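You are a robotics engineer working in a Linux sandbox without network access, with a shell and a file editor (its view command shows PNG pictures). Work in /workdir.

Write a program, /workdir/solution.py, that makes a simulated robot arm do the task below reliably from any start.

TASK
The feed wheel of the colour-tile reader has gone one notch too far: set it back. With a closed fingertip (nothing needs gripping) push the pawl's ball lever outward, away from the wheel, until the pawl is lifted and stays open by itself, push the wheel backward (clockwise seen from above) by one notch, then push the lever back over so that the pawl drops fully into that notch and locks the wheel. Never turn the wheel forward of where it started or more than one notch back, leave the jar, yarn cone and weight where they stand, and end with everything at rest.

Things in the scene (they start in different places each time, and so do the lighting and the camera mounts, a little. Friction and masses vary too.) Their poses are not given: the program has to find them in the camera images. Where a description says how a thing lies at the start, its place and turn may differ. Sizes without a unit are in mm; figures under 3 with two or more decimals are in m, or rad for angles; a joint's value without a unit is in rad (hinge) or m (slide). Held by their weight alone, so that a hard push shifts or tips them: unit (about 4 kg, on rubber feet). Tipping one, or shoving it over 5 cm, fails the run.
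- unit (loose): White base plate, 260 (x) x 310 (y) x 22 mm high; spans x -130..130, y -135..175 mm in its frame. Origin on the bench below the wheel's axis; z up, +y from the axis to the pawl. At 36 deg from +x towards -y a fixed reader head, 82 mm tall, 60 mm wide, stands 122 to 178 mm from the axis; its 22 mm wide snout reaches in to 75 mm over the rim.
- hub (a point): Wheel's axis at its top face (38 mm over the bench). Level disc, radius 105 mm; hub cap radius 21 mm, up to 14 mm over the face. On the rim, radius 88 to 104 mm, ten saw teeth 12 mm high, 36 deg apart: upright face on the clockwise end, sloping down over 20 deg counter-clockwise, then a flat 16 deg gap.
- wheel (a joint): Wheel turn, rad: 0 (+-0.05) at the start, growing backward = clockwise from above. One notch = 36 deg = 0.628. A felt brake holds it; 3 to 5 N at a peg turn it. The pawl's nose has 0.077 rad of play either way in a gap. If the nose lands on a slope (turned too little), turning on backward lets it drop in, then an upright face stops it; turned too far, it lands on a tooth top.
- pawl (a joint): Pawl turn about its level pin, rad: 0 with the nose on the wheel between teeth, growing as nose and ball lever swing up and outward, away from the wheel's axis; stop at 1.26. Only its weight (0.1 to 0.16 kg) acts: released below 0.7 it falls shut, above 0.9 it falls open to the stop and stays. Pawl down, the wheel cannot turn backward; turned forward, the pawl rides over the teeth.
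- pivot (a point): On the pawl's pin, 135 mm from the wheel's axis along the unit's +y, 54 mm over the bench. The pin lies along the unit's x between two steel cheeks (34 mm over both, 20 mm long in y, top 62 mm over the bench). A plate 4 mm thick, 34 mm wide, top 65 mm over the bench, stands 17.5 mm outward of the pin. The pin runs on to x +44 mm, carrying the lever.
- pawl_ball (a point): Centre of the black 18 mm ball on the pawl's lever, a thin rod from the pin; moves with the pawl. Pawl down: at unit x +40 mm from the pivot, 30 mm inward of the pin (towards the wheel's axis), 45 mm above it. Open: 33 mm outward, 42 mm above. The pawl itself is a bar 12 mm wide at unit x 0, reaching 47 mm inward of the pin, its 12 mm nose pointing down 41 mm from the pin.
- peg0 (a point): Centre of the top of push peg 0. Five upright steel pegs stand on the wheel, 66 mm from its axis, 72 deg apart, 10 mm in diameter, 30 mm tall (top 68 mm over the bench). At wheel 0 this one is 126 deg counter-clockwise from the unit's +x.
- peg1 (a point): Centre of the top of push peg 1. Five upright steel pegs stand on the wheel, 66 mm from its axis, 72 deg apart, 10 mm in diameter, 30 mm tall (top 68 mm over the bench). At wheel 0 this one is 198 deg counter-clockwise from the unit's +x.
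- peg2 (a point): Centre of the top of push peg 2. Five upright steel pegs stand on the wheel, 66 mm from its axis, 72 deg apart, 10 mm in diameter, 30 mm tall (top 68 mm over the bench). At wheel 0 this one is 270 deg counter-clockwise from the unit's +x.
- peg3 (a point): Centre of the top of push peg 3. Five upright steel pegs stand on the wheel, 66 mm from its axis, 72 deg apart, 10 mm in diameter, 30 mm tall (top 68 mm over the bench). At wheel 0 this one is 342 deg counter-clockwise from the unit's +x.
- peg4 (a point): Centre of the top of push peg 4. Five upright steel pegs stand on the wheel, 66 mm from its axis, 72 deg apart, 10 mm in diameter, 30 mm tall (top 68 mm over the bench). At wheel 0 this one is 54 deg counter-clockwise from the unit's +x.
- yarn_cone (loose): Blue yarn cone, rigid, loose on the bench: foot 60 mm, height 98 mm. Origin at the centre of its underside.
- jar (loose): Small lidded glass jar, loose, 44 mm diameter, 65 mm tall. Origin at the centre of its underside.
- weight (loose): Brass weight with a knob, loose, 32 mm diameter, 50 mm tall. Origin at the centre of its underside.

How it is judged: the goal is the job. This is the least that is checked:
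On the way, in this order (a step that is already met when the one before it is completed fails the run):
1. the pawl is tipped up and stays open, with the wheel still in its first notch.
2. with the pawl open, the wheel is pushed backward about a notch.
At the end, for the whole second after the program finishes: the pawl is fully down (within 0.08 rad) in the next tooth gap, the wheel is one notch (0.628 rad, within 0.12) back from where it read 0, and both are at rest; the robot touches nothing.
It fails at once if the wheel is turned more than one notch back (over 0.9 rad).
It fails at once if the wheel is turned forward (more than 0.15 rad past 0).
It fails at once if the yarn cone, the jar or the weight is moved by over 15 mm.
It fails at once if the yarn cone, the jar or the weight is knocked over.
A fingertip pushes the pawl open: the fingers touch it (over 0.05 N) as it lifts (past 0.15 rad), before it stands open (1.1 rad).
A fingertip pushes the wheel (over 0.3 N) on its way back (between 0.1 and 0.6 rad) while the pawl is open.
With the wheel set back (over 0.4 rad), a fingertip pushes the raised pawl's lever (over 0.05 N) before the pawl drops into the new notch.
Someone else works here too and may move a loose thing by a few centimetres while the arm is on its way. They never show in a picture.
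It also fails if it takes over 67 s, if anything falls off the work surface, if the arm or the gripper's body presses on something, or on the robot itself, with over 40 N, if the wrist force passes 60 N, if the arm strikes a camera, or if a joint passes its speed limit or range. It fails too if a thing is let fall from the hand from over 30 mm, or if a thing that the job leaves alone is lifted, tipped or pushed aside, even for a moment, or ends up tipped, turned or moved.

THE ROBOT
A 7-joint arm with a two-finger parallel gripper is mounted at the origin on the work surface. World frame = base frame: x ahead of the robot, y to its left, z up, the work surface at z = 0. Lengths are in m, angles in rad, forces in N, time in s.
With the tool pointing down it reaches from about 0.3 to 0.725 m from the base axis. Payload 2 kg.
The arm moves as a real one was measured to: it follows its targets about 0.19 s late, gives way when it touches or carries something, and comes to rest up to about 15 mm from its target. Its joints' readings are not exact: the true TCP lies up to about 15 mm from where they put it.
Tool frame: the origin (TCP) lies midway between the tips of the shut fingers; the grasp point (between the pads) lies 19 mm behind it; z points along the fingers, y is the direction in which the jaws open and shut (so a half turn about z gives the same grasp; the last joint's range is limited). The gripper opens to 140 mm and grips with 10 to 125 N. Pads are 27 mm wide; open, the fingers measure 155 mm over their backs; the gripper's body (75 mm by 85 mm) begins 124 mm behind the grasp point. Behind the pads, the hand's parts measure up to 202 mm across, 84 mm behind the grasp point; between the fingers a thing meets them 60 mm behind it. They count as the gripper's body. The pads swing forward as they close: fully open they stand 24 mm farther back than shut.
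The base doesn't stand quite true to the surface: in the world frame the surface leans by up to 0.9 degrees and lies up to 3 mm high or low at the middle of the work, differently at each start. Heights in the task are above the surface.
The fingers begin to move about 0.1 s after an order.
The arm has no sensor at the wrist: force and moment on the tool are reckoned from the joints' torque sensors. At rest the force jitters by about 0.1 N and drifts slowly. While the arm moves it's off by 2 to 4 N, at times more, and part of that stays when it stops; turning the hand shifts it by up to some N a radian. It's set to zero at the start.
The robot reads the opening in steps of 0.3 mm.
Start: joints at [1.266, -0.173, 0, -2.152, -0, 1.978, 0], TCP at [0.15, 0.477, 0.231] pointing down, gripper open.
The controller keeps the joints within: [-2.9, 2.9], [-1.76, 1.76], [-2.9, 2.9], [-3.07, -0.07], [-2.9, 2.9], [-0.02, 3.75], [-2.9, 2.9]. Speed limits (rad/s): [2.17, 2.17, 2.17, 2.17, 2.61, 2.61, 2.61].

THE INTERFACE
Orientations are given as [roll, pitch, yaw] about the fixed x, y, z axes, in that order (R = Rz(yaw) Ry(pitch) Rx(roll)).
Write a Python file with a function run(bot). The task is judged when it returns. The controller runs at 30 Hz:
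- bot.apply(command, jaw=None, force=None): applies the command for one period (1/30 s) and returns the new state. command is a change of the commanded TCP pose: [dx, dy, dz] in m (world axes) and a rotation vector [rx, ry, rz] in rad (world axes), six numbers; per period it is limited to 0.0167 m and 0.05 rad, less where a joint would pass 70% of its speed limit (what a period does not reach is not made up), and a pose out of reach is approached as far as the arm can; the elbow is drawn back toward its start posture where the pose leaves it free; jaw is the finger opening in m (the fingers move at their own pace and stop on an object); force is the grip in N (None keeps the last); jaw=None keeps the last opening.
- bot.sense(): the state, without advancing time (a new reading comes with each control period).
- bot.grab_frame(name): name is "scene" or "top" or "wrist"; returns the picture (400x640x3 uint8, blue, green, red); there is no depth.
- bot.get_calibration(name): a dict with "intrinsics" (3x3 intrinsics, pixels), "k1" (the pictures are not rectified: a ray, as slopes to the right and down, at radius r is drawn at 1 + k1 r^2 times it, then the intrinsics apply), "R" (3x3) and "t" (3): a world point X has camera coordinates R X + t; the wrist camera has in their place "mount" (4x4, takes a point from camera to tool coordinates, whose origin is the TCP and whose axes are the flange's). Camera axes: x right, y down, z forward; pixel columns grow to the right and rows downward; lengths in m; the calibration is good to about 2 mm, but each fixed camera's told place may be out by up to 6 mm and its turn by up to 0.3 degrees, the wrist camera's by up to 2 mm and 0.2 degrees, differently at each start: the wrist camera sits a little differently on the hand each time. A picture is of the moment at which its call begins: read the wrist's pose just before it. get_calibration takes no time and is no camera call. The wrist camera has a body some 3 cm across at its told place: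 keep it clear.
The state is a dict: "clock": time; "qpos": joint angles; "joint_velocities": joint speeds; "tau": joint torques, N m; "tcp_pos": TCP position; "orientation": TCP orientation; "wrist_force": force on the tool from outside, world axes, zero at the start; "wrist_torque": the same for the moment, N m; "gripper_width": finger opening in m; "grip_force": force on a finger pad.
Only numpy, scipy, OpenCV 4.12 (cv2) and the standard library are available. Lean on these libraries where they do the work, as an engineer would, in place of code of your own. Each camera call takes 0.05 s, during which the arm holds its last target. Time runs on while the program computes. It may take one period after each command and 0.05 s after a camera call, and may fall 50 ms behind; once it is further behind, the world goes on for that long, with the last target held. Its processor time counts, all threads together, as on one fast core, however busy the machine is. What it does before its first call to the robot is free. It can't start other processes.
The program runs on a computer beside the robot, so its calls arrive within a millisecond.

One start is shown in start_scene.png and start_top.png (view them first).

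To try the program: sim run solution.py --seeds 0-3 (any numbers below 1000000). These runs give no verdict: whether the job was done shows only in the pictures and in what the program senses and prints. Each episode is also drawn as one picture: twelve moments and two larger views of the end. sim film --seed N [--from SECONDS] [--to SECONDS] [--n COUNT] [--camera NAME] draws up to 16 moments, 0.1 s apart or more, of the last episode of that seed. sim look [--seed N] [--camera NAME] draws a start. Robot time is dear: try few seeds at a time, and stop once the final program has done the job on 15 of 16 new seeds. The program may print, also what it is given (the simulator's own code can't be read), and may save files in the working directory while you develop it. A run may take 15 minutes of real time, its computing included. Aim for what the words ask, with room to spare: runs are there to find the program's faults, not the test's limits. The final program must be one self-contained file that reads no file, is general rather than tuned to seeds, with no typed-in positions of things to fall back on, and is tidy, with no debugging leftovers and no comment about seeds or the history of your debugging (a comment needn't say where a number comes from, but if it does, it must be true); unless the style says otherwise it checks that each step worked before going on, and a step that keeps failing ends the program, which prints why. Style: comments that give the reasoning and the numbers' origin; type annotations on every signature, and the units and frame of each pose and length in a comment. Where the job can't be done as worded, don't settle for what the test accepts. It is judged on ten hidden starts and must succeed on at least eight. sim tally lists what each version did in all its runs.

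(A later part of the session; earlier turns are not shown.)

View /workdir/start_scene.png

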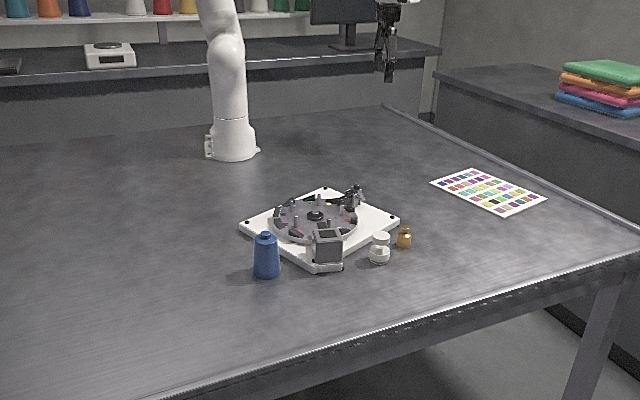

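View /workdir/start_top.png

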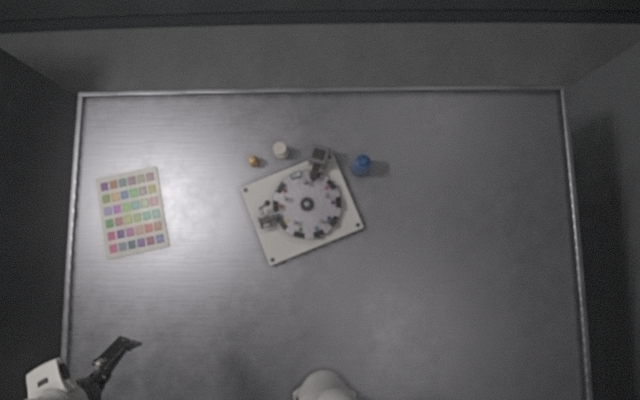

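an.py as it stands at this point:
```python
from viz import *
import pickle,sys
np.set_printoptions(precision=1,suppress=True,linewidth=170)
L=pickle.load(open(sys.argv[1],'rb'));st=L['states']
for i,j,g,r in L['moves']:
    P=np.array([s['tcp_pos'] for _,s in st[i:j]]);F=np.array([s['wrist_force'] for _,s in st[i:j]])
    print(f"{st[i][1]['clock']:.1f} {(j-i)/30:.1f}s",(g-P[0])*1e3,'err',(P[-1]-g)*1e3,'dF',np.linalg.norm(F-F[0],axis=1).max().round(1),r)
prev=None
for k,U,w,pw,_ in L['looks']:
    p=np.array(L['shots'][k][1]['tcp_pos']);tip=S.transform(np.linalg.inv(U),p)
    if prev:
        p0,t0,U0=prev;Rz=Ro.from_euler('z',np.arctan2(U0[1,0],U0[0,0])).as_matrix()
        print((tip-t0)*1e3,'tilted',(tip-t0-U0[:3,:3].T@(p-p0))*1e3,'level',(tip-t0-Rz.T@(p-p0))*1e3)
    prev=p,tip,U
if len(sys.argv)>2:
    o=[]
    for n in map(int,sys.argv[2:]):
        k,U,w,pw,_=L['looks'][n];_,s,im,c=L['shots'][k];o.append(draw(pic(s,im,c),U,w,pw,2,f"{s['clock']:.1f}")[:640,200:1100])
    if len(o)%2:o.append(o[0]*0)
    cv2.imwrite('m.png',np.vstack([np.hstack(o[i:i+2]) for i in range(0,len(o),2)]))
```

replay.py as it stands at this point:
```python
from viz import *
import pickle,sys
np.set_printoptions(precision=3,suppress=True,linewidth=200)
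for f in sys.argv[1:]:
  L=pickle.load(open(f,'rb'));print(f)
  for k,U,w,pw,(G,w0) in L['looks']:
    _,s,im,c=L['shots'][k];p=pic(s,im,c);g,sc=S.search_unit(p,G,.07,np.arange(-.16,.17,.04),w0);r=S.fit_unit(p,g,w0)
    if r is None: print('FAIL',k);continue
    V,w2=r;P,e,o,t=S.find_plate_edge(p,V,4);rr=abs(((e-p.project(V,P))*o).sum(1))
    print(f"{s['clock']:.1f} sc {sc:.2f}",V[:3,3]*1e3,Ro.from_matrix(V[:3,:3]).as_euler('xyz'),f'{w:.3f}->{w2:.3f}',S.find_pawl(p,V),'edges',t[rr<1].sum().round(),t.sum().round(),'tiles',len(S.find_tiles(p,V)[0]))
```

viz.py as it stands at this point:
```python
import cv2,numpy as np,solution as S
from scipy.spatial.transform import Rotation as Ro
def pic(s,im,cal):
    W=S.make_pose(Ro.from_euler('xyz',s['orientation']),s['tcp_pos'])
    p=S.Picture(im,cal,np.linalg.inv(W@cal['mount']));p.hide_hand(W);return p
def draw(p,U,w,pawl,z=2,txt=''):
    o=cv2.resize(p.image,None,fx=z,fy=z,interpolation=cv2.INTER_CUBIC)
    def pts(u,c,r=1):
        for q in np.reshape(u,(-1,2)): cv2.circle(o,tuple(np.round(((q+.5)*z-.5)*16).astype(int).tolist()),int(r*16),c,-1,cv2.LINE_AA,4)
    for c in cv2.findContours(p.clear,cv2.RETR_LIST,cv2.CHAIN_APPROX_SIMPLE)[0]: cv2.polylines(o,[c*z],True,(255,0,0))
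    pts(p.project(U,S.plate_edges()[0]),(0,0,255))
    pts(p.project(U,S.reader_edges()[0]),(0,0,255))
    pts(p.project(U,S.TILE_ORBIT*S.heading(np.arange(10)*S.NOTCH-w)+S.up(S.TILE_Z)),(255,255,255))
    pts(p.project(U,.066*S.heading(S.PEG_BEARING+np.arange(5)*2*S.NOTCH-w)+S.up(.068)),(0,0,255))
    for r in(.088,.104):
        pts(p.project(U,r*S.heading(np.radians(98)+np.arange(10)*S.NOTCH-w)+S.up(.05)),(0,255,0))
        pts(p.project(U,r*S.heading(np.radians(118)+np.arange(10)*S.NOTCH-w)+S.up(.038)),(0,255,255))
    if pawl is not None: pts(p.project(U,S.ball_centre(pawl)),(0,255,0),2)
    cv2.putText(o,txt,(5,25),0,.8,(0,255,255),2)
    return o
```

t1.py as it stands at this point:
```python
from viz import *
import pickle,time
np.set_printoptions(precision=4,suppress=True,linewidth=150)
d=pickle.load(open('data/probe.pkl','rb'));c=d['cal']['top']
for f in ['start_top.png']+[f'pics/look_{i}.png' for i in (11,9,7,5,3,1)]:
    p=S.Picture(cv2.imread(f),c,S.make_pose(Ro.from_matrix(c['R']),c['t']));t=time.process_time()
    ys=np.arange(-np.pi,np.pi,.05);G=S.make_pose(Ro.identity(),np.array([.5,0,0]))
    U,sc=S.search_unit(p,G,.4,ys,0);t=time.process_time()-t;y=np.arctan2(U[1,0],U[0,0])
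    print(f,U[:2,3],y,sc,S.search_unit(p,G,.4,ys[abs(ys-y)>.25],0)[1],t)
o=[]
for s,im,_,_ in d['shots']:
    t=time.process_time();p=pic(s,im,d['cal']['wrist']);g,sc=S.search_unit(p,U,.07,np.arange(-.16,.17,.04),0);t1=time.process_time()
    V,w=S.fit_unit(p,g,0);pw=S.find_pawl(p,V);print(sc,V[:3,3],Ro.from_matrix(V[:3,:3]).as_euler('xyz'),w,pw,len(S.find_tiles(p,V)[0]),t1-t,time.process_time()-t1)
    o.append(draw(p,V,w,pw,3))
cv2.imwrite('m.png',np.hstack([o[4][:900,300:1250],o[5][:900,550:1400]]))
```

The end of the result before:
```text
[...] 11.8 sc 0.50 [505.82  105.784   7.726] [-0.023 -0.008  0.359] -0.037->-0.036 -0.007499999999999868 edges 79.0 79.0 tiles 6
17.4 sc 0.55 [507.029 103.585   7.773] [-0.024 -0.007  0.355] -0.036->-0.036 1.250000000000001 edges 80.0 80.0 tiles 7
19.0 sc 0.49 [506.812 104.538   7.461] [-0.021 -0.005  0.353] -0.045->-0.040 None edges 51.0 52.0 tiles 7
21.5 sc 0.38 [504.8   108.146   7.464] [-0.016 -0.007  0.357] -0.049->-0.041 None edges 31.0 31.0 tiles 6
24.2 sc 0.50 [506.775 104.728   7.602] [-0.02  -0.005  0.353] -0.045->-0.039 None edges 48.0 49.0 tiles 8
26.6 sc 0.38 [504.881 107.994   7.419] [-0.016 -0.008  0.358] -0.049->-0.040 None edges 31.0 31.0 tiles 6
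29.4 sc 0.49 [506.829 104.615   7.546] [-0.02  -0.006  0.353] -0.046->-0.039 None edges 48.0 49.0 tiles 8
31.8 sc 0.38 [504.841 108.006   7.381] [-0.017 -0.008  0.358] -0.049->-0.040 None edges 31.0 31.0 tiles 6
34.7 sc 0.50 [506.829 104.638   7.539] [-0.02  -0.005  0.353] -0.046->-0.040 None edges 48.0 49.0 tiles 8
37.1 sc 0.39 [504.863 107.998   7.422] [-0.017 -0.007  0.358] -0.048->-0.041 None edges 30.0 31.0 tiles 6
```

```bash
cd /workdir; cat solution.py rec_tail.py > dev.py; sim run dev.py --seeds 2-3
```

```text
seed 2: ran (38.44 s, 1.29 s of it while the program computed)
  peaks (forces smoothed over 0.04 s; joint_speed as a share of its limit): {'wrist_N': 4.61, 'joint_speed': 0.44}
  printed:
       5.3 tip [ 58.2  61.  194.7] unit [634.8   3.3   5.9] [ 0.     0.    -0.407] w 0.047 p 0.0
     5.3 s  unit found: wheel 0.047 rad, pawl 0.000 rad
       7.0 tip [ 37.5  74.2 141.2] unit [636.    4.1   6.5] [ 0.     0.    -0.403] w 0.047 p -0.002
       8.2 tip [41.7 76.1 88.6] unit [637.2   4.9   6.5] [ 0.     0.    -0.399] w 0.049 p -0.015
       12.5 tip [ 54.9  77.3 141. ] unit [636.4   4.    6.7] [ 0.     0.    -0.404] w 0.048 p 1.253
    12.5 s  lever pushed outward: wheel 0.048 rad, pawl 1.253 rad
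       15.0 tip [ 26.2  70.2 140.7] unit [636.5   5.    5.9] [ 0.     0.    -0.406] w 0.044 p None
       17.4 tip [26.1 68.1 55.9] unit [637.5   6.9   6.4] [ 0.     0.    -0.402] w 0.043 p None
       19.6 tip [41.  50.4 55.7] unit [637.5   6.6   6.2] [ 0.     0.    -0.402] w 0.231 p None
       20.8 tip [50.  39.3 55.7] unit [637.2   6.4   6. ] [ 0.     0.    -0.402] w 0.448 p None
       21.7 tip [53.8 32.6 55.4] unit [637.1   6.2   6.3] [ 0.     0.    -0.403] w 0.566 p None
       23.5 tip [55.2 29.2 55.8] unit [637.3   6.1   6. ] [ 0.     0.    -0.403] w 0.622 p None
       26.6 tip [ 50.1  40.4 140.2] unit [636.    4.7   5.9] [ 0.     0.    -0.407] w 0.622 p 1.295
    26.6 s  wheel pushed: wheel 0.622 rad, pawl 1.295 rad
       29.2 tip [ 40.  194.6 139.6] unit [637.2   7.2   6.5] [ 0.     0.    -0.406] w 0.630 p 1.203
       31.4 tip [ 37.7 198.3  82.6] unit [639.5   6.3   9. ] [ 0.     0.    -0.407] w 0.613 p 1.253
       36.6 tip [ 59.5  77.8 142.8] unit [636.4   3.9   6.5] [ 0.     0.    -0.405] w 0.627 p -0.002
    36.6 s  lever pushed back: wheel 0.627 rad, pawl -0.002 rad
    done: the wheel is one notch back and locked
    data/run_84574.pkl
seed 3: ran (41.07 s, 1.3 s of it while the program computed)
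  peaks (forces smoothed over 0.04 s; joint_speed as a share of its limit): {'wrist_N': 5.53, 'joint_speed': 0.49}
  printed:
       4.6 tip [ 66.   54.3 197.3] unit [ 470.5 -198.7    1.9] [0.    0.    0.223] w -0.022 p 0.0
     4.6 s  unit found: wheel -0.022 rad, pawl 0.000 rad
       5.9 tip [ 38.8  75.3 142.8] unit [ 472.5 -197.4    1.2] [0.    0.    0.226] w -0.022 p -0.002
       7.1 tip [36.5 76.2 89.3] unit [ 474.3 -196.     1.1] [0.   0.   0.23] w -0.022 p -0.017
       12.7 tip [ 61.5  76.5 139.2] unit [ 472.5 -197.4    1.9] [0.    0.    0.227] w -0.022 p 1.25
    12.7 s  lever pushed outward: wheel -0.022 rad, pawl 1.250 rad
       15.1 tip [ 24.3  75.2 141.2] unit [ 471.9 -198.2    0.8] [0.    0.    0.226] w -0.023 p None
       17.4 tip [20.8 72.3 56.1] unit [ 474.8 -195.8    1.3] [0.   0.   0.23] w -0.024 p None
       20.3 tip [40.  55.1 55.2] unit [ 474.8 -196.5    2. ] [0.    0.    0.229] w 0.174 p None
       22.6 tip [47.6 41.9 55. ] unit [ 474.5 -196.8    2. ] [0.    0.    0.229] w 0.407 p None
       24.7 tip [52.1 32.6 55.4] unit [ 474.5 -197.2    2.2] [0.    0.    0.229] w 0.564 p None
       26.7 tip [53.5 30.  55.6] unit [ 474.6 -197.3    2.2] [0.    0.    0.229] w 0.611 p None
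       29.8 tip [ 49.7  41.5 141.4] unit [ 471.6 -199.     1.6] [0.    0.    0.225] w 0.612 p 1.275
    29.8 s  wheel pushed: wheel 0.612 rad, pawl 1.275 rad
       32.1 tip [ 33.7 194.7 143. ] unit [ 474.7 -195.5   -0.1] [0.   0.   0.23] w 0.614 p 1.235
       33.1 tip [ 40.7 196.7 139.1] unit [ 474.9 -195.1    0.2] [0.    0.    0.231] w 0.614 p 1.235
       34.3 tip [ 37.  197.7  82.1] unit [ 477.2 -194.3    2.1] [0.    0.    0.231] w 0.610 p 1.278
       39.3 tip [ 65.7  79.3 140.4] unit [ 472.8 -197.4    1.9] [0.    0.    0.226] w 0.611 p -0.002
    39.3 s  lever pushed back: wheel 0.611 rad, pawl -0.002 rad
    done: the wheel is one notch back and locked
    data/run_47798.pkl
seed 2 drawn, picture: /workdir/pics/film_4_2.png
seed 3 drawn, picture: /workdir/pics/film_4_3.png
2 run
```

```bash
cd /workdir; python3 an.py data/run_47798.pkl | head -60; python3 an.py data/run_84574.pkl 5 9 10 11 12 13; python3 replay.py data/run_84574.pkl data/run_47798.pkl
```

View /workdir/m.png

View /workdir/pics/film_4_2.png

```text
0.5 4.0s [ 369.6 -607.4  -31.4] err [ 3.1 -0.8 -1. ] dF 3.7 True
4.7 1.1s [-30.2  15.9 -57.3] err [ 1.2 -0.1  2.3] dF 3.7 True
5.9 1.1s [  1.1   1.5 -54.6] err [-2.1  0.3  1.3] dF 3.2 True
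7.1 2.8s [-11.8  65.4   2.1] err [-0.4 -0.9  0.2] dF 4.1 True
10.0 1.0s [-0.  -0.1 48.4] err [ 2.   1.  -0.4] dF 3.1 True
10.9 1.7s [ 33.3 -61.4   0.4] err [-0.5  0.3  0. ] dF 3.7 True
12.7 2.3s [-36.4 -10.7   0.9] err [0.2 0.3 0.1] dF 2.7 True
15.1 2.3s [ -0.5  -1.  -85.1] err [ 0.3 -0.2  0.8] dF 3.7 True
17.5 2.7s [ 21.9 -14.4  -0.1] err [ 0.6  1.2 -0.1] dF 3.8 True
20.4 2.2s [  9.7 -10.9   0.8] err [ 0.5 -0.5 -1. ] dF 3.0 True
22.6 2.0s [ 8.2 -7.5  1. ] err [-1.7 -0.8 -0.4] dF 3.9 True
24.8 1.8s [ 4.  -1.6  0.6] err [-2.  -0.8 -0.4] dF 2.8 True
26.7 1.8s [-9.1  7.9  0. ] err [1.  0.2 0.5] dF 7.3 True
28.5 1.2s [ 0.1 -0.  84. ] err [-1.   0.6  0.9] dF 2.5 True
29.8 2.3s [-44.2 149.7  -1.4] err [-3.4 -0.9  1.8] dF 3.9 True
32.2 0.9s [ 5.7  3.6 -2.9] err [ 0.9  0.  -0.6] dF 2.0 True
33.2 1.1s [ -0.8   0.3 -53.8] err [-0.9  0.7 -1.4] dF 2.4 True
34.4 2.5s [ 14.8 -50.   14.7] err [-0.3  1.   0.1] dF 6.2 True
36.9 1.0s [-0.   0.  43.1] err [ 3.3 -0.5 -2. ] dF 2.0 True
37.9 1.3s [ 32.8 -64.7   2. ] err [0.6 2.2 0.3] dF 3.5 True
[-26.8  20.8 -54.1] tilted [-2.  -0.9  0.7] level [-2.  -0.9  0.7]
[ -3.    0.9 -53.8] tilted [-1.8 -1.1  0. ] level [-1.8 -1.1  0. ]
[25.3  0.3 49.9] tilted [ 1.9  1.1 -0.8] level [ 1.9  1.1 -0.8]
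[-37.   -1.2   2.1] tilted [0.6 0.7 1.1] level [0.6 0.7 1.1]
[ -3.7  -3.  -85. ] tilted [-3.1 -1.7 -0.5] level [-3.1 -1.7 -0.5]
[ 19.2 -17.2  -1. ] tilted [ 0.2  0.7 -0.7] level [ 0.2  0.7 -0.7]
[  7.6 -13.2  -0.2] tilted [ 0.3  0.3 -0. ] level [ 0.3  0.3 -0. ]
[ 4.6 -9.2  0.4] tilted [ 0.1  0.3 -0.2] level [ 0.1  0.3 -0.2]
[ 1.4 -2.6  0.2] tilted [-0.1  0.2  0. ] level [-0.1  0.2  0. ]
[-3.7 11.5 85.8] tilted [3.1 1.1 0.6] level [3.1 1.1 0.6]
[-16.1 152.7   2.1] tilted [-2.7 -2.8  1.7] level [-2.7 -2.8  1.7]
[ 6.9  2.4 -4.5] tilted [-0.3 -0.4 -0.3] level [-0.3 -0.4 -0.3]
[ -3.7   1.2 -57. ] tilted [-2.4 -0.3 -1.9] level [-2.4 -0.3 -1.9]
[  28.9 -118.5   58.4] tilted [4.7 2.4 0.2] level [4.7 2.4 0.2]
0.5 4.7s [ 561.5 -441.6  -31.4] err [3.3 1.1 1.2] dF 3.0 True
5.3 1.6s [-10.2  21.5 -54.6] err [-2.3  0.1  1.8] dF 3.0 True
7.0 1.1s [  3.2   1.2 -53.2] err [ 2.1 -0.2  0.6] dF 2.5 True
8.2 2.2s [24.3 61.8  2.8] err [ 0.9 -2.3 -0.6] dF 3.0 True
10.5 0.8s [-0.   0.  49.1] err [ 3.9  1.4 -0.8] dF 2.3 True
11.3 1.1s [-12.6 -69.2   0.8] err [-4.3  2.8  1.1] dF 3.4 True
12.5 2.4s [-29.    5.3  -1. ] err [-0.1  0.2 -0.1] dF 2.5 True
15.0 2.3s [  0.2   0.5 -84.7] err [-0.3 -0.4  0.5] dF 3.9 True
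17.4 2.1s [  6.9 -22.9   0.1] err [-0.2  0.5 -0.5] dF 5.6 True
19.6 1.0s [  3.2 -14.1   0.3] err [ 0.5  0.2 -0.4] dF 1.8 True
20.8 0.8s [ 1.1 -8.4  0.3] err [-0.3  0.5 -0.3] dF 2.0 True
21.7 1.8s [ 1.  -3.9  0.6] err [-0.9  0.  -0.5] dF 1.5 True
23.6 1.8s [-2.7 11.7 -0. ] err [ 2.3 -0.7 -1.5] dF 6.9 True
25.4 1.2s [ 0.  -0.1 85.8] err [-1.2 -0.3  0.1] dF 2.2 True
26.7 2.5s [ 52.8 147.9  -0.1] err [ 1.3  0.1 -0.3] dF 3.7 True
29.3 2.0s [  1.3   2.3 -54.4] err [ 0.5  0.9 -0.4] dF 2.8 True
31.4 2.5s [-18.7 -49.2  14.2] err [ 0.1  0.7 -0.4] dF 2.5 True
33.9 0.9s [ 0.1 -0.  43.7] err [-1.1  0.2  2.3] dF 3.4 True
34.8 1.7s [ -8.6 -73.7  -2.3] err [-2.5  0.7  0.3] dF 3.7 True
[-22.9  11.8 -54. ] tilted [-0.4 -1.5 -0.6] level [-0.4 -1.5 -0.6]
[  4.1   1.6 -52.7] tilted [-0.5 -1.4 -0. ] level [-0.5 -1.4 -0. ]
[13.4  1.6 52.4] tilted [-0.1  1.5 -0.2] level [-0.1  1.5 -0.2]
[-28.6  -7.3  -0.3] tilted [ 0.3 -0.9  0.8] level [ 0.3 -0.9  0.8]
[ -0.2  -2.1 -84.7] tilted [-0.  -2.2 -0.5] level [-0.  -2.2 -0.5]
[ 14.9 -17.6  -0.4] tilted [-0.1  0.3  0.2] level [-0.1  0.3  0.2]
[  9.1 -11.1   0.1] tilted [0.2 0.2 0.1] level [0.2 0.2 0.1]
[ 3.7 -6.7 -0.3] tilted [-0.   0.2 -0.3] level [-0.   0.2 -0.3]
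[ 1.4 -3.4  0.4] tilted [-0.2  0.1  0.3] level [-0.2  0.1  0.3]
[-5.1 11.2 84.4] tilted [0.5 2.  0.1] level [0.5 2.  0.1]
[ -9.  154.5  -1.1] tilted [-0.1 -2.8 -0.7] level [-0.1 -2.8 -0.7]
[ -3.4   3.3 -56.6] tilted [-2.5 -0.  -2.5] level [-2.5 -0.  -2.5]
[  21.9 -120.3   60.3] tilted [2.  3.2 2.5] level [2.  3.2 2.5]
data/run_84574.pkl
5.1 sc 0.64 [639.471  -0.802   4.872] [-0.01  -0.03  -0.407] 0.047->0.047 1.3877787807814457e-16 edges 101.0 102.0 tiles 6
6.9 sc 0.55 [639.95    1.35    5.875] [-0.007 -0.033 -0.403] 0.047->0.047 -0.0024999999999998634 edges 89.0 89.0 tiles 6
8.1 sc 0.53 [639.536   3.211   5.843] [-0.008 -0.032 -0.399] 0.049->0.049 -0.014999999999999875 edges 84.0 85.0 tiles 6
12.4 sc 0.55 [640.184   1.119   5.628] [-0.008 -0.032 -0.404] 0.048->0.048 1.2525000000000015 edges 95.0 96.0 tiles 7
14.9 sc 0.56 [639.624   2.843   5.565] [-0.005 -0.027 -0.406] 0.044->0.044 None edges 58.0 60.0 tiles 8
17.2 sc 0.44 [638.771   6.163   5.917] [-0.003 -0.026 -0.402] 0.043->0.043 None edges 41.0 43.0 tiles 6
19.5 sc 0.38 [638.669   5.816   5.347] [-0.004 -0.025 -0.402] 0.231->0.231 None edges 39.0 42.0 tiles 6
20.6 sc 0.33 [638.436   5.654   4.91 ] [-0.004 -0.025 -0.402] 0.448->0.448 None edges 37.0 39.0 tiles 7
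21.5 sc 0.39 [638.42    5.61    4.982] [-0.001 -0.026 -0.403] 0.566->0.566 None edges 38.0 39.0 tiles 7
23.5 sc 0.40 [638.45    5.429   4.768] [-0.002 -0.024 -0.403] 0.622->0.622 None edges 40.0 40.0 tiles 7
26.5 sc 0.51 [639.09    2.979   4.77 ] [-0.002 -0.025 -0.407] 0.622->0.622 1.2950000000000015 edges 53.0 54.0 tiles 7
29.1 sc 0.63 [641.026   3.258   8.194] [-0.016 -0.037 -0.406] 0.630->0.630 1.2025000000000012 edges 104.0 105.0 tiles 7
31.2 sc 0.48 [641.356   5.528   8.002] [ 0.001 -0.025 -0.407] 0.613->0.613 1.2525000000000013 edges 71.0 72.0 tiles 7
36.5 sc 0.54 [640.091   0.992   5.407] [-0.009 -0.032 -0.405] 0.627->0.627 -0.0024999999999998634 edges 95.0 95.0 tiles 8
data/run_47798.pkl
4.5 sc 0.68 [ 476.587 -203.18     1.939] [-0.029 -0.025  0.223] -0.022->-0.022 1.3877787807814457e-16 edges 106.0 107.0 tiles 8
5.8 sc 0.59 [ 476.983 -200.654    2.469] [-0.029 -0.026  0.226] -0.022->-0.022 -0.0024999999999998634 edges 95.0 95.0 tiles 6
7.0 sc 0.56 [ 477.061 -198.029    2.546] [-0.03  -0.025  0.23 ] -0.022->-0.022 -0.017499999999999877 edges 94.0 94.0 tiles 7
12.6 sc 0.61 [ 476.912 -200.736    2.838] [-0.031 -0.026  0.227] -0.022->-0.022 1.2500000000000013 edges 97.0 98.0 tiles 8
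15.0 sc 0.56 [ 476.157 -200.92     2.229] [-0.026 -0.025  0.226] -0.023->-0.023 None edges 77.0 78.0 tiles 7
17.3 sc 0.46 [ 476.571 -196.719    2.504] [-0.024 -0.027  0.23 ] -0.024->-0.024 None edges 64.0 64.0 tiles 6
20.2 sc 0.39 [ 476.424 -197.323    2.181] [-0.022 -0.026  0.229] 0.174->0.174 None edges 63.0 65.0 tiles 6
22.5 sc 0.36 [ 476.073 -197.643    1.762] [-0.021 -0.024  0.229] 0.407->0.407 None edges 60.0 62.0 tiles 7
24.6 sc 0.40 [ 476.    -197.981    1.655] [-0.021 -0.024  0.229] 0.564->0.564 None edges 63.0 63.0 tiles 7
26.6 sc 0.42 [ 476.096 -198.182    1.584] [-0.021 -0.023  0.229] 0.611->0.611 None edges 62.0 64.0 tiles 7
29.7 sc 0.57 [ 475.471 -201.463    1.523] [-0.024 -0.023  0.225] 0.612->0.612 1.2750000000000015 edges 76.0 76.0 tiles 5
32.0 sc 0.59 [ 479.977 -199.399    5.937] [-0.036 -0.031  0.23 ] 0.614->0.614 1.2353846153846166 edges 105.0 105.0 tiles 7
33.0 sc 0.59 [ 480.039 -198.782    6.017] [-0.035 -0.031  0.231] 0.614->0.614 1.2350000000000014 edges 107.0 107.0 tiles 7
34.2 sc 0.44 [ 479.945 -195.377    5.217] [-0.021 -0.03   0.231] 0.610->0.610 1.2775000000000014 edges 69.0 70.0 tiles 7
39.2 sc 0.65 [ 476.972 -200.817    2.819] [-0.03  -0.024  0.226] 0.611->0.611 -0.0024999999999998634 edges 100.0 101.0 tiles 8
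```

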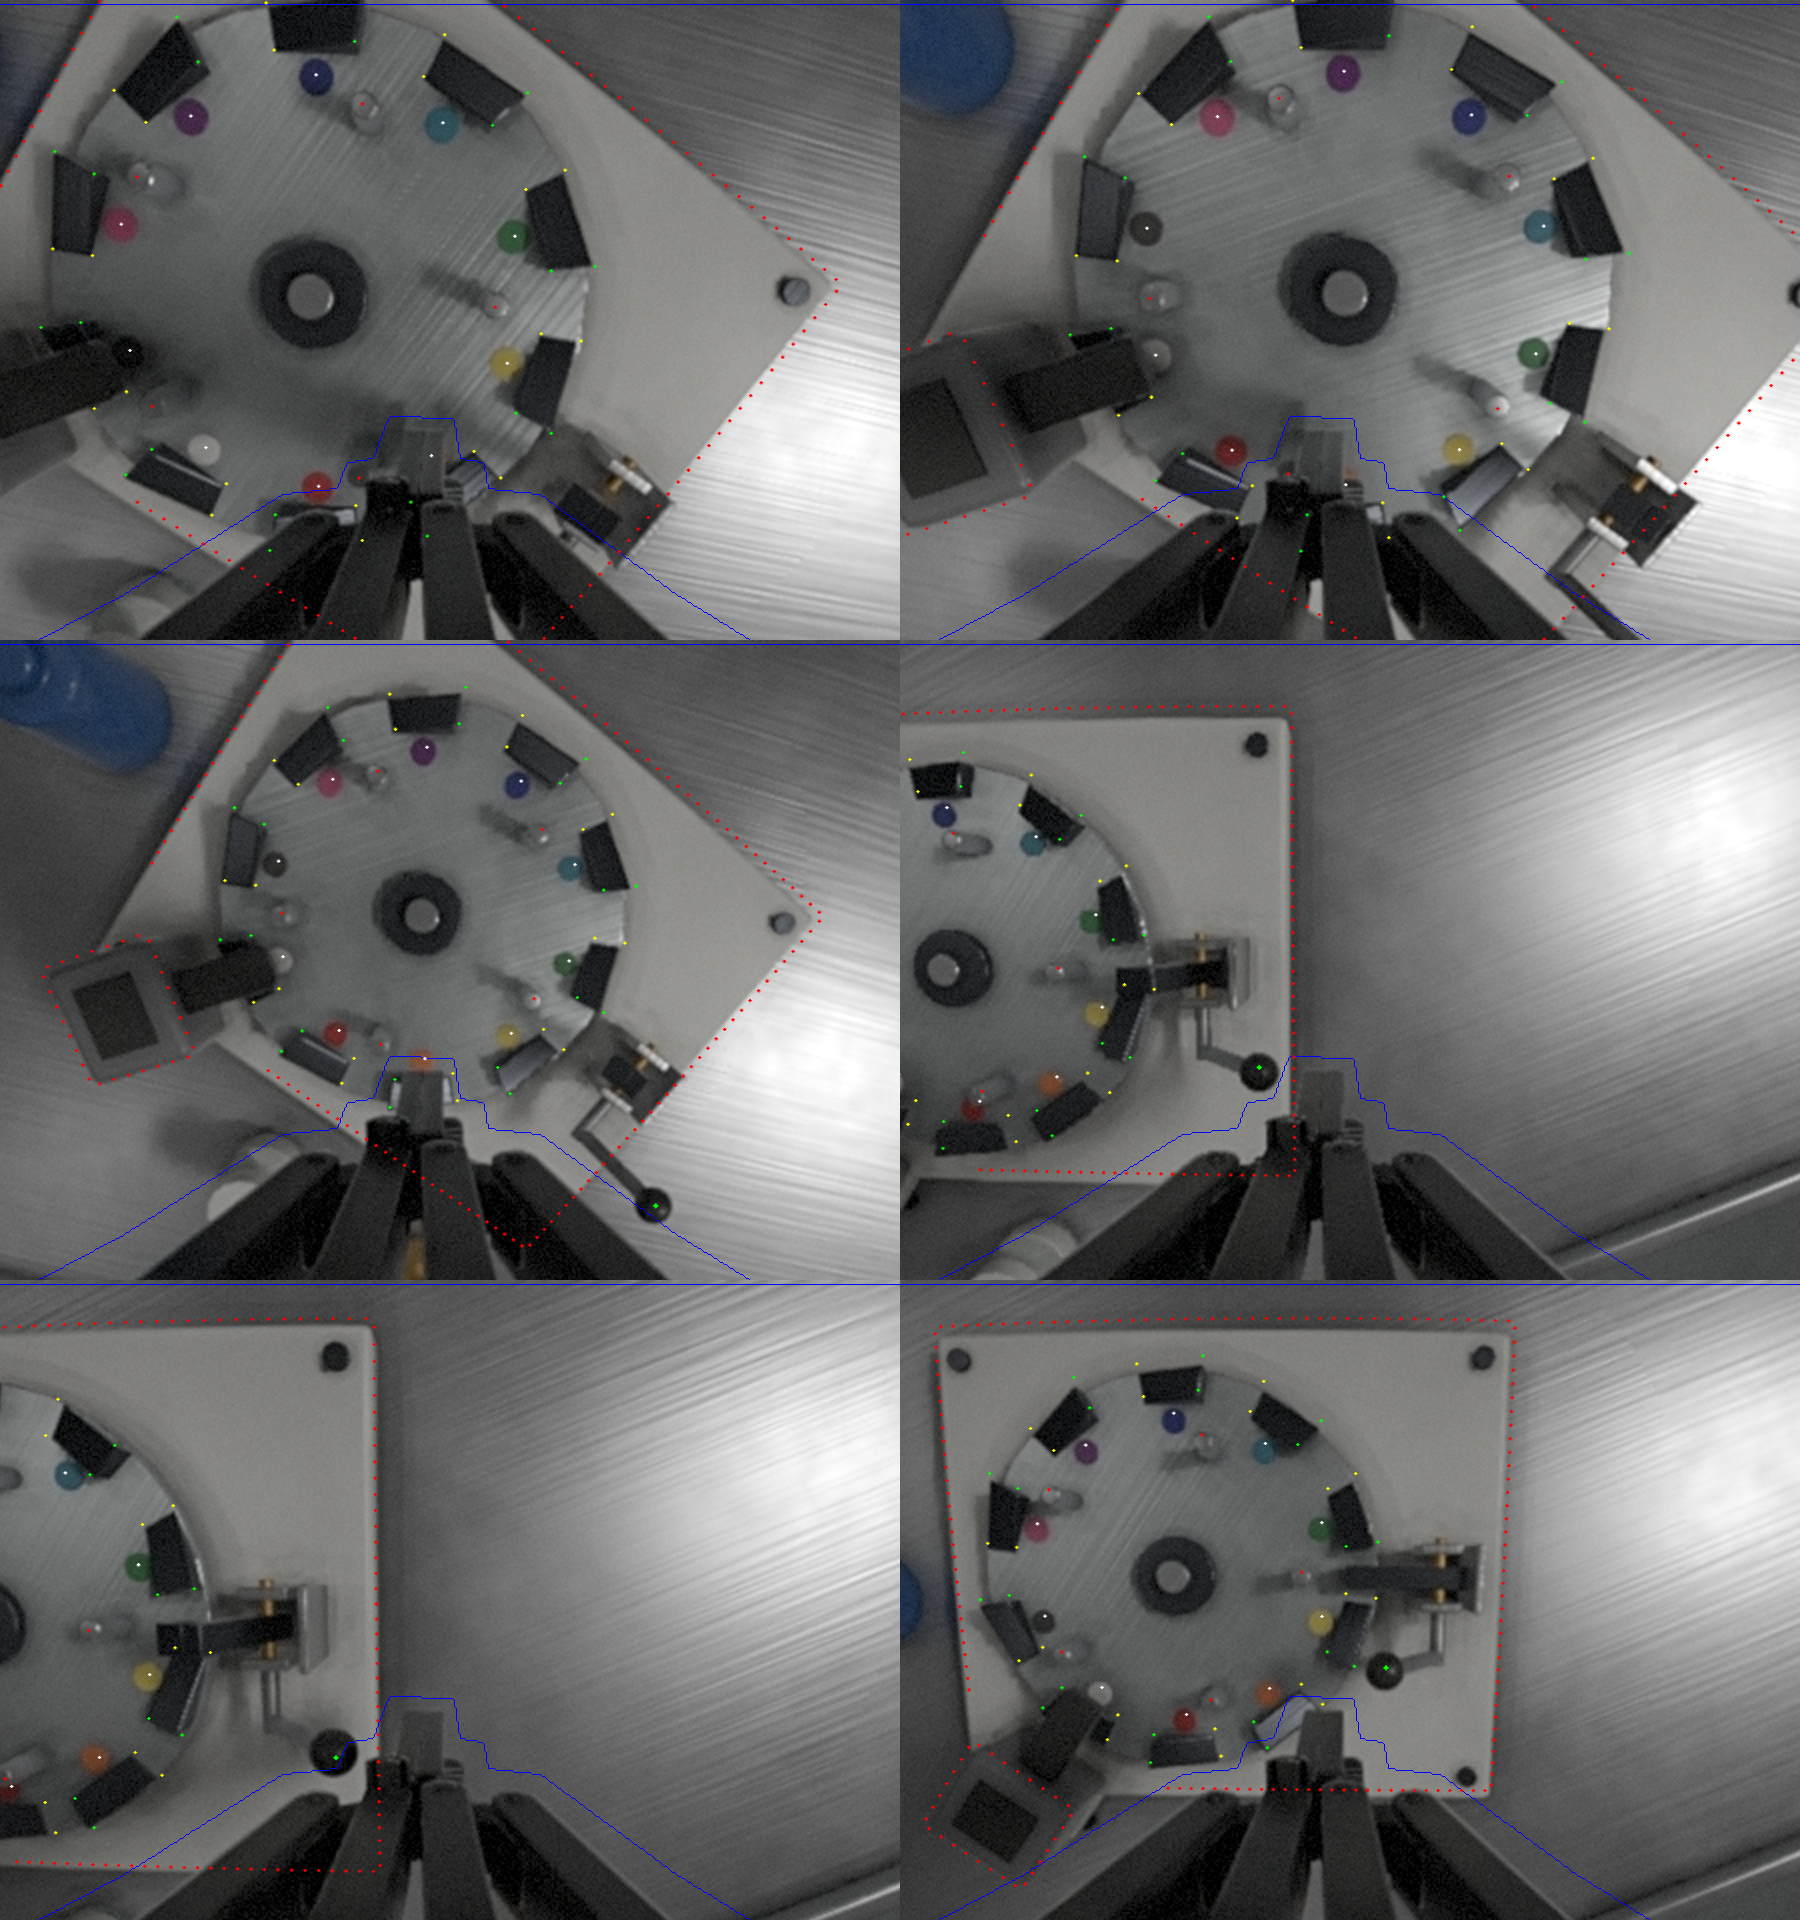

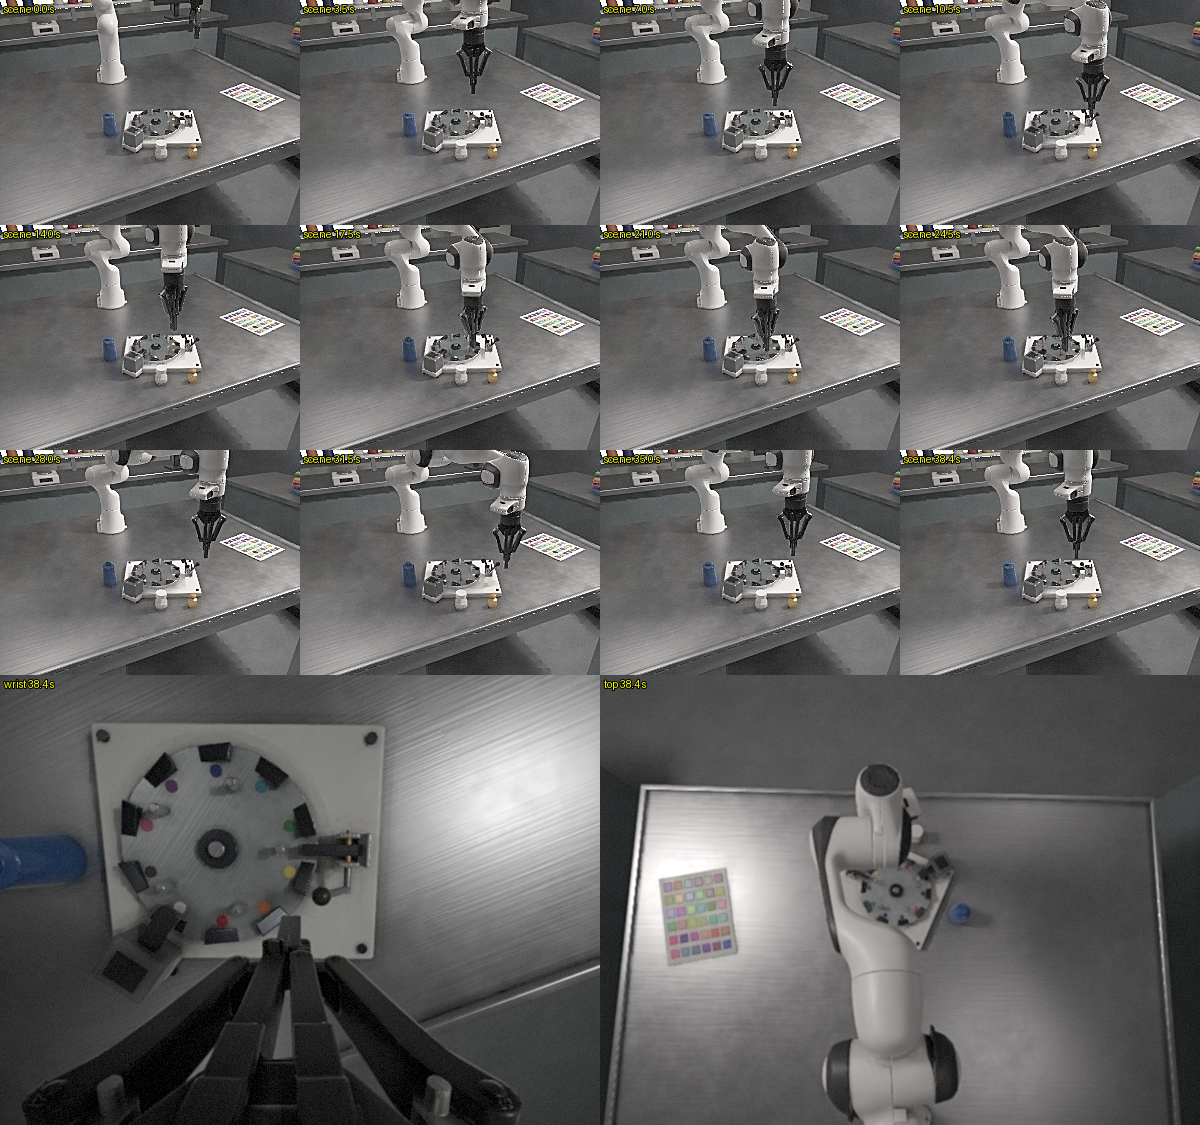

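```bash
cd /workdir; time (for s in $(seq 100 179); do echo $s $(sim look --seed $s --camera top | sed 's/picture: //'); done > looks.txt); cat > surv.py <<'E'
from viz import *
import pickle
d=pickle.load(open('data/probe.pkl','rb'));c=d['cal']['top'];R=[];th=[]
for l in open('looks.txt'):
    sd,f=l.split()[:2];im=cv2.imread(f)
    p=S.Picture(im,c,S.make_pose(Ro.from_matrix(c['R']),c['t']))
    U,sc=S.search_unit(p,S.make_pose(Ro.identity(),np.array([.5,0,0])),.4,np.arange(-np.pi,np.pi,.06),0);y=np.arctan2(U[1,0],U[0,0])
    far=np.hypot(*S.transform(U,np.array([.04,.197,0]))[:2]);near=np.hypot(*S.transform(U,np.array([.02,.07,0]))[:2])
    R.append([int(sd),*U[:2,3],y,sc,far,near])
R=np.array(R);np.set_printoptions(precision=3,suppress=True);print(R.min(0),R.max(0));print(R[np.argsort(-R[:,5])[:10]]);print(R[np.argsort(R[:,4])[:4]]);print(R[np.argsort(R[:,6])[:4]])
E
python3 surv.py; python3 -c "
import pickle,numpy as np
L=pickle.load(open('data/run_84574.pkl','rb'));Q=np.array([s['qpos'] for _,s in L['states']]);print(Q.min(0),Q.max(0))
for f in ('84574','47798','10583'):
  L=pickle.load(open(f'data/run_{f}.pkl','rb'));c=L['shots'][0][3];print(-c['R'].T@c['t'],c['R'][2],c['intrinsics'][0],L['shots'][1][3]['mount'][:3,2:].T)"
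```

```text
[100.      0.456  -0.22   -0.862   0.526   0.477   0.499] [179.      0.664   0.136   0.758   0.713   0.775   0.695]
[[112.      0.608  -0.04   -0.742   0.626   0.775   0.67 ]
 [109.      0.608   0.076  -0.502   0.624   0.773   0.671]
 [157.      0.632  -0.04   -0.442   0.675   0.762   0.68 ]
 [175.      0.592   0.068  -0.562   0.593   0.761   0.657]
 [156.      0.596  -0.22   -0.682   0.581   0.757   0.679]
 [104.      0.596   0.052  -0.502   0.645   0.754   0.655]
 [171.      0.64    0.136   0.038   0.559   0.751   0.689]
 [125.      0.664   0.016  -0.082   0.623   0.75    0.695]
 [102.      0.584   0.12   -0.322   0.64    0.745   0.651]
 [117.      0.616  -0.012  -0.382   0.651   0.743   0.662]]
[[158.      0.5     0.116  -0.082   0.526   0.636   0.557]
 [171.      0.64    0.136   0.038   0.559   0.751   0.689]
 [155.      0.552  -0.04    0.278   0.562   0.56    0.553]
 [105.      0.632   0.1     0.158   0.572   0.708   0.663]]
[[176.      0.5    -0.132   0.338   0.626   0.477   0.499]
 [144.      0.456  -0.132  -0.382   0.636   0.568   0.506]
 [132.      0.488   0.028   0.158   0.619   0.547   0.507]
 [159.      0.488  -0.084  -0.082   0.702   0.555   0.514]]
[ 0.01425656 -0.25917183 -0.37504097 -2.25250325 -0.03973409  1.7326063
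 -0.19689522] [ 1.26600319  0.88334138  0.05023636 -0.86636677  0.14798824  2.17205274
  0.61877775]
[0.43193056 0.02131258 1.24145339] [ 0.14634173 -0.01433698 -0.9891302 ] [392.35707876   0.         320.03416128] [[ 2.27525886e-01 -5.72084677e-04  9.73771864e-01]
 [-7.60283085e-02 -7.65178321e-03 -2.23498973e-01]]
[0.42976305 0.01208057 1.23859579] [ 0.12835041  0.01437376 -0.99162471] [392.35707876   0.         320.03416128] [[ 2.27525886e-01 -5.72084677e-04  9.73771864e-01]
 [-7.60278244e-02 -7.65281052e-03 -2.23500504e-01]]
[0.43916078 0.01829963 1.23890114] [ 1.35949667e-01 -1.19963688e-04 -9.90715738e-01] [392.35707876   0.         320.03416128] [[ 2.27525886e-01 -5.72084677e-04  9.73771864e-01]
 [-7.60273558e-02 -7.65247428e-03 -2.23500096e-01]]

real	8m4.530s
user	0m7.149s
sys	0m2.638s
```

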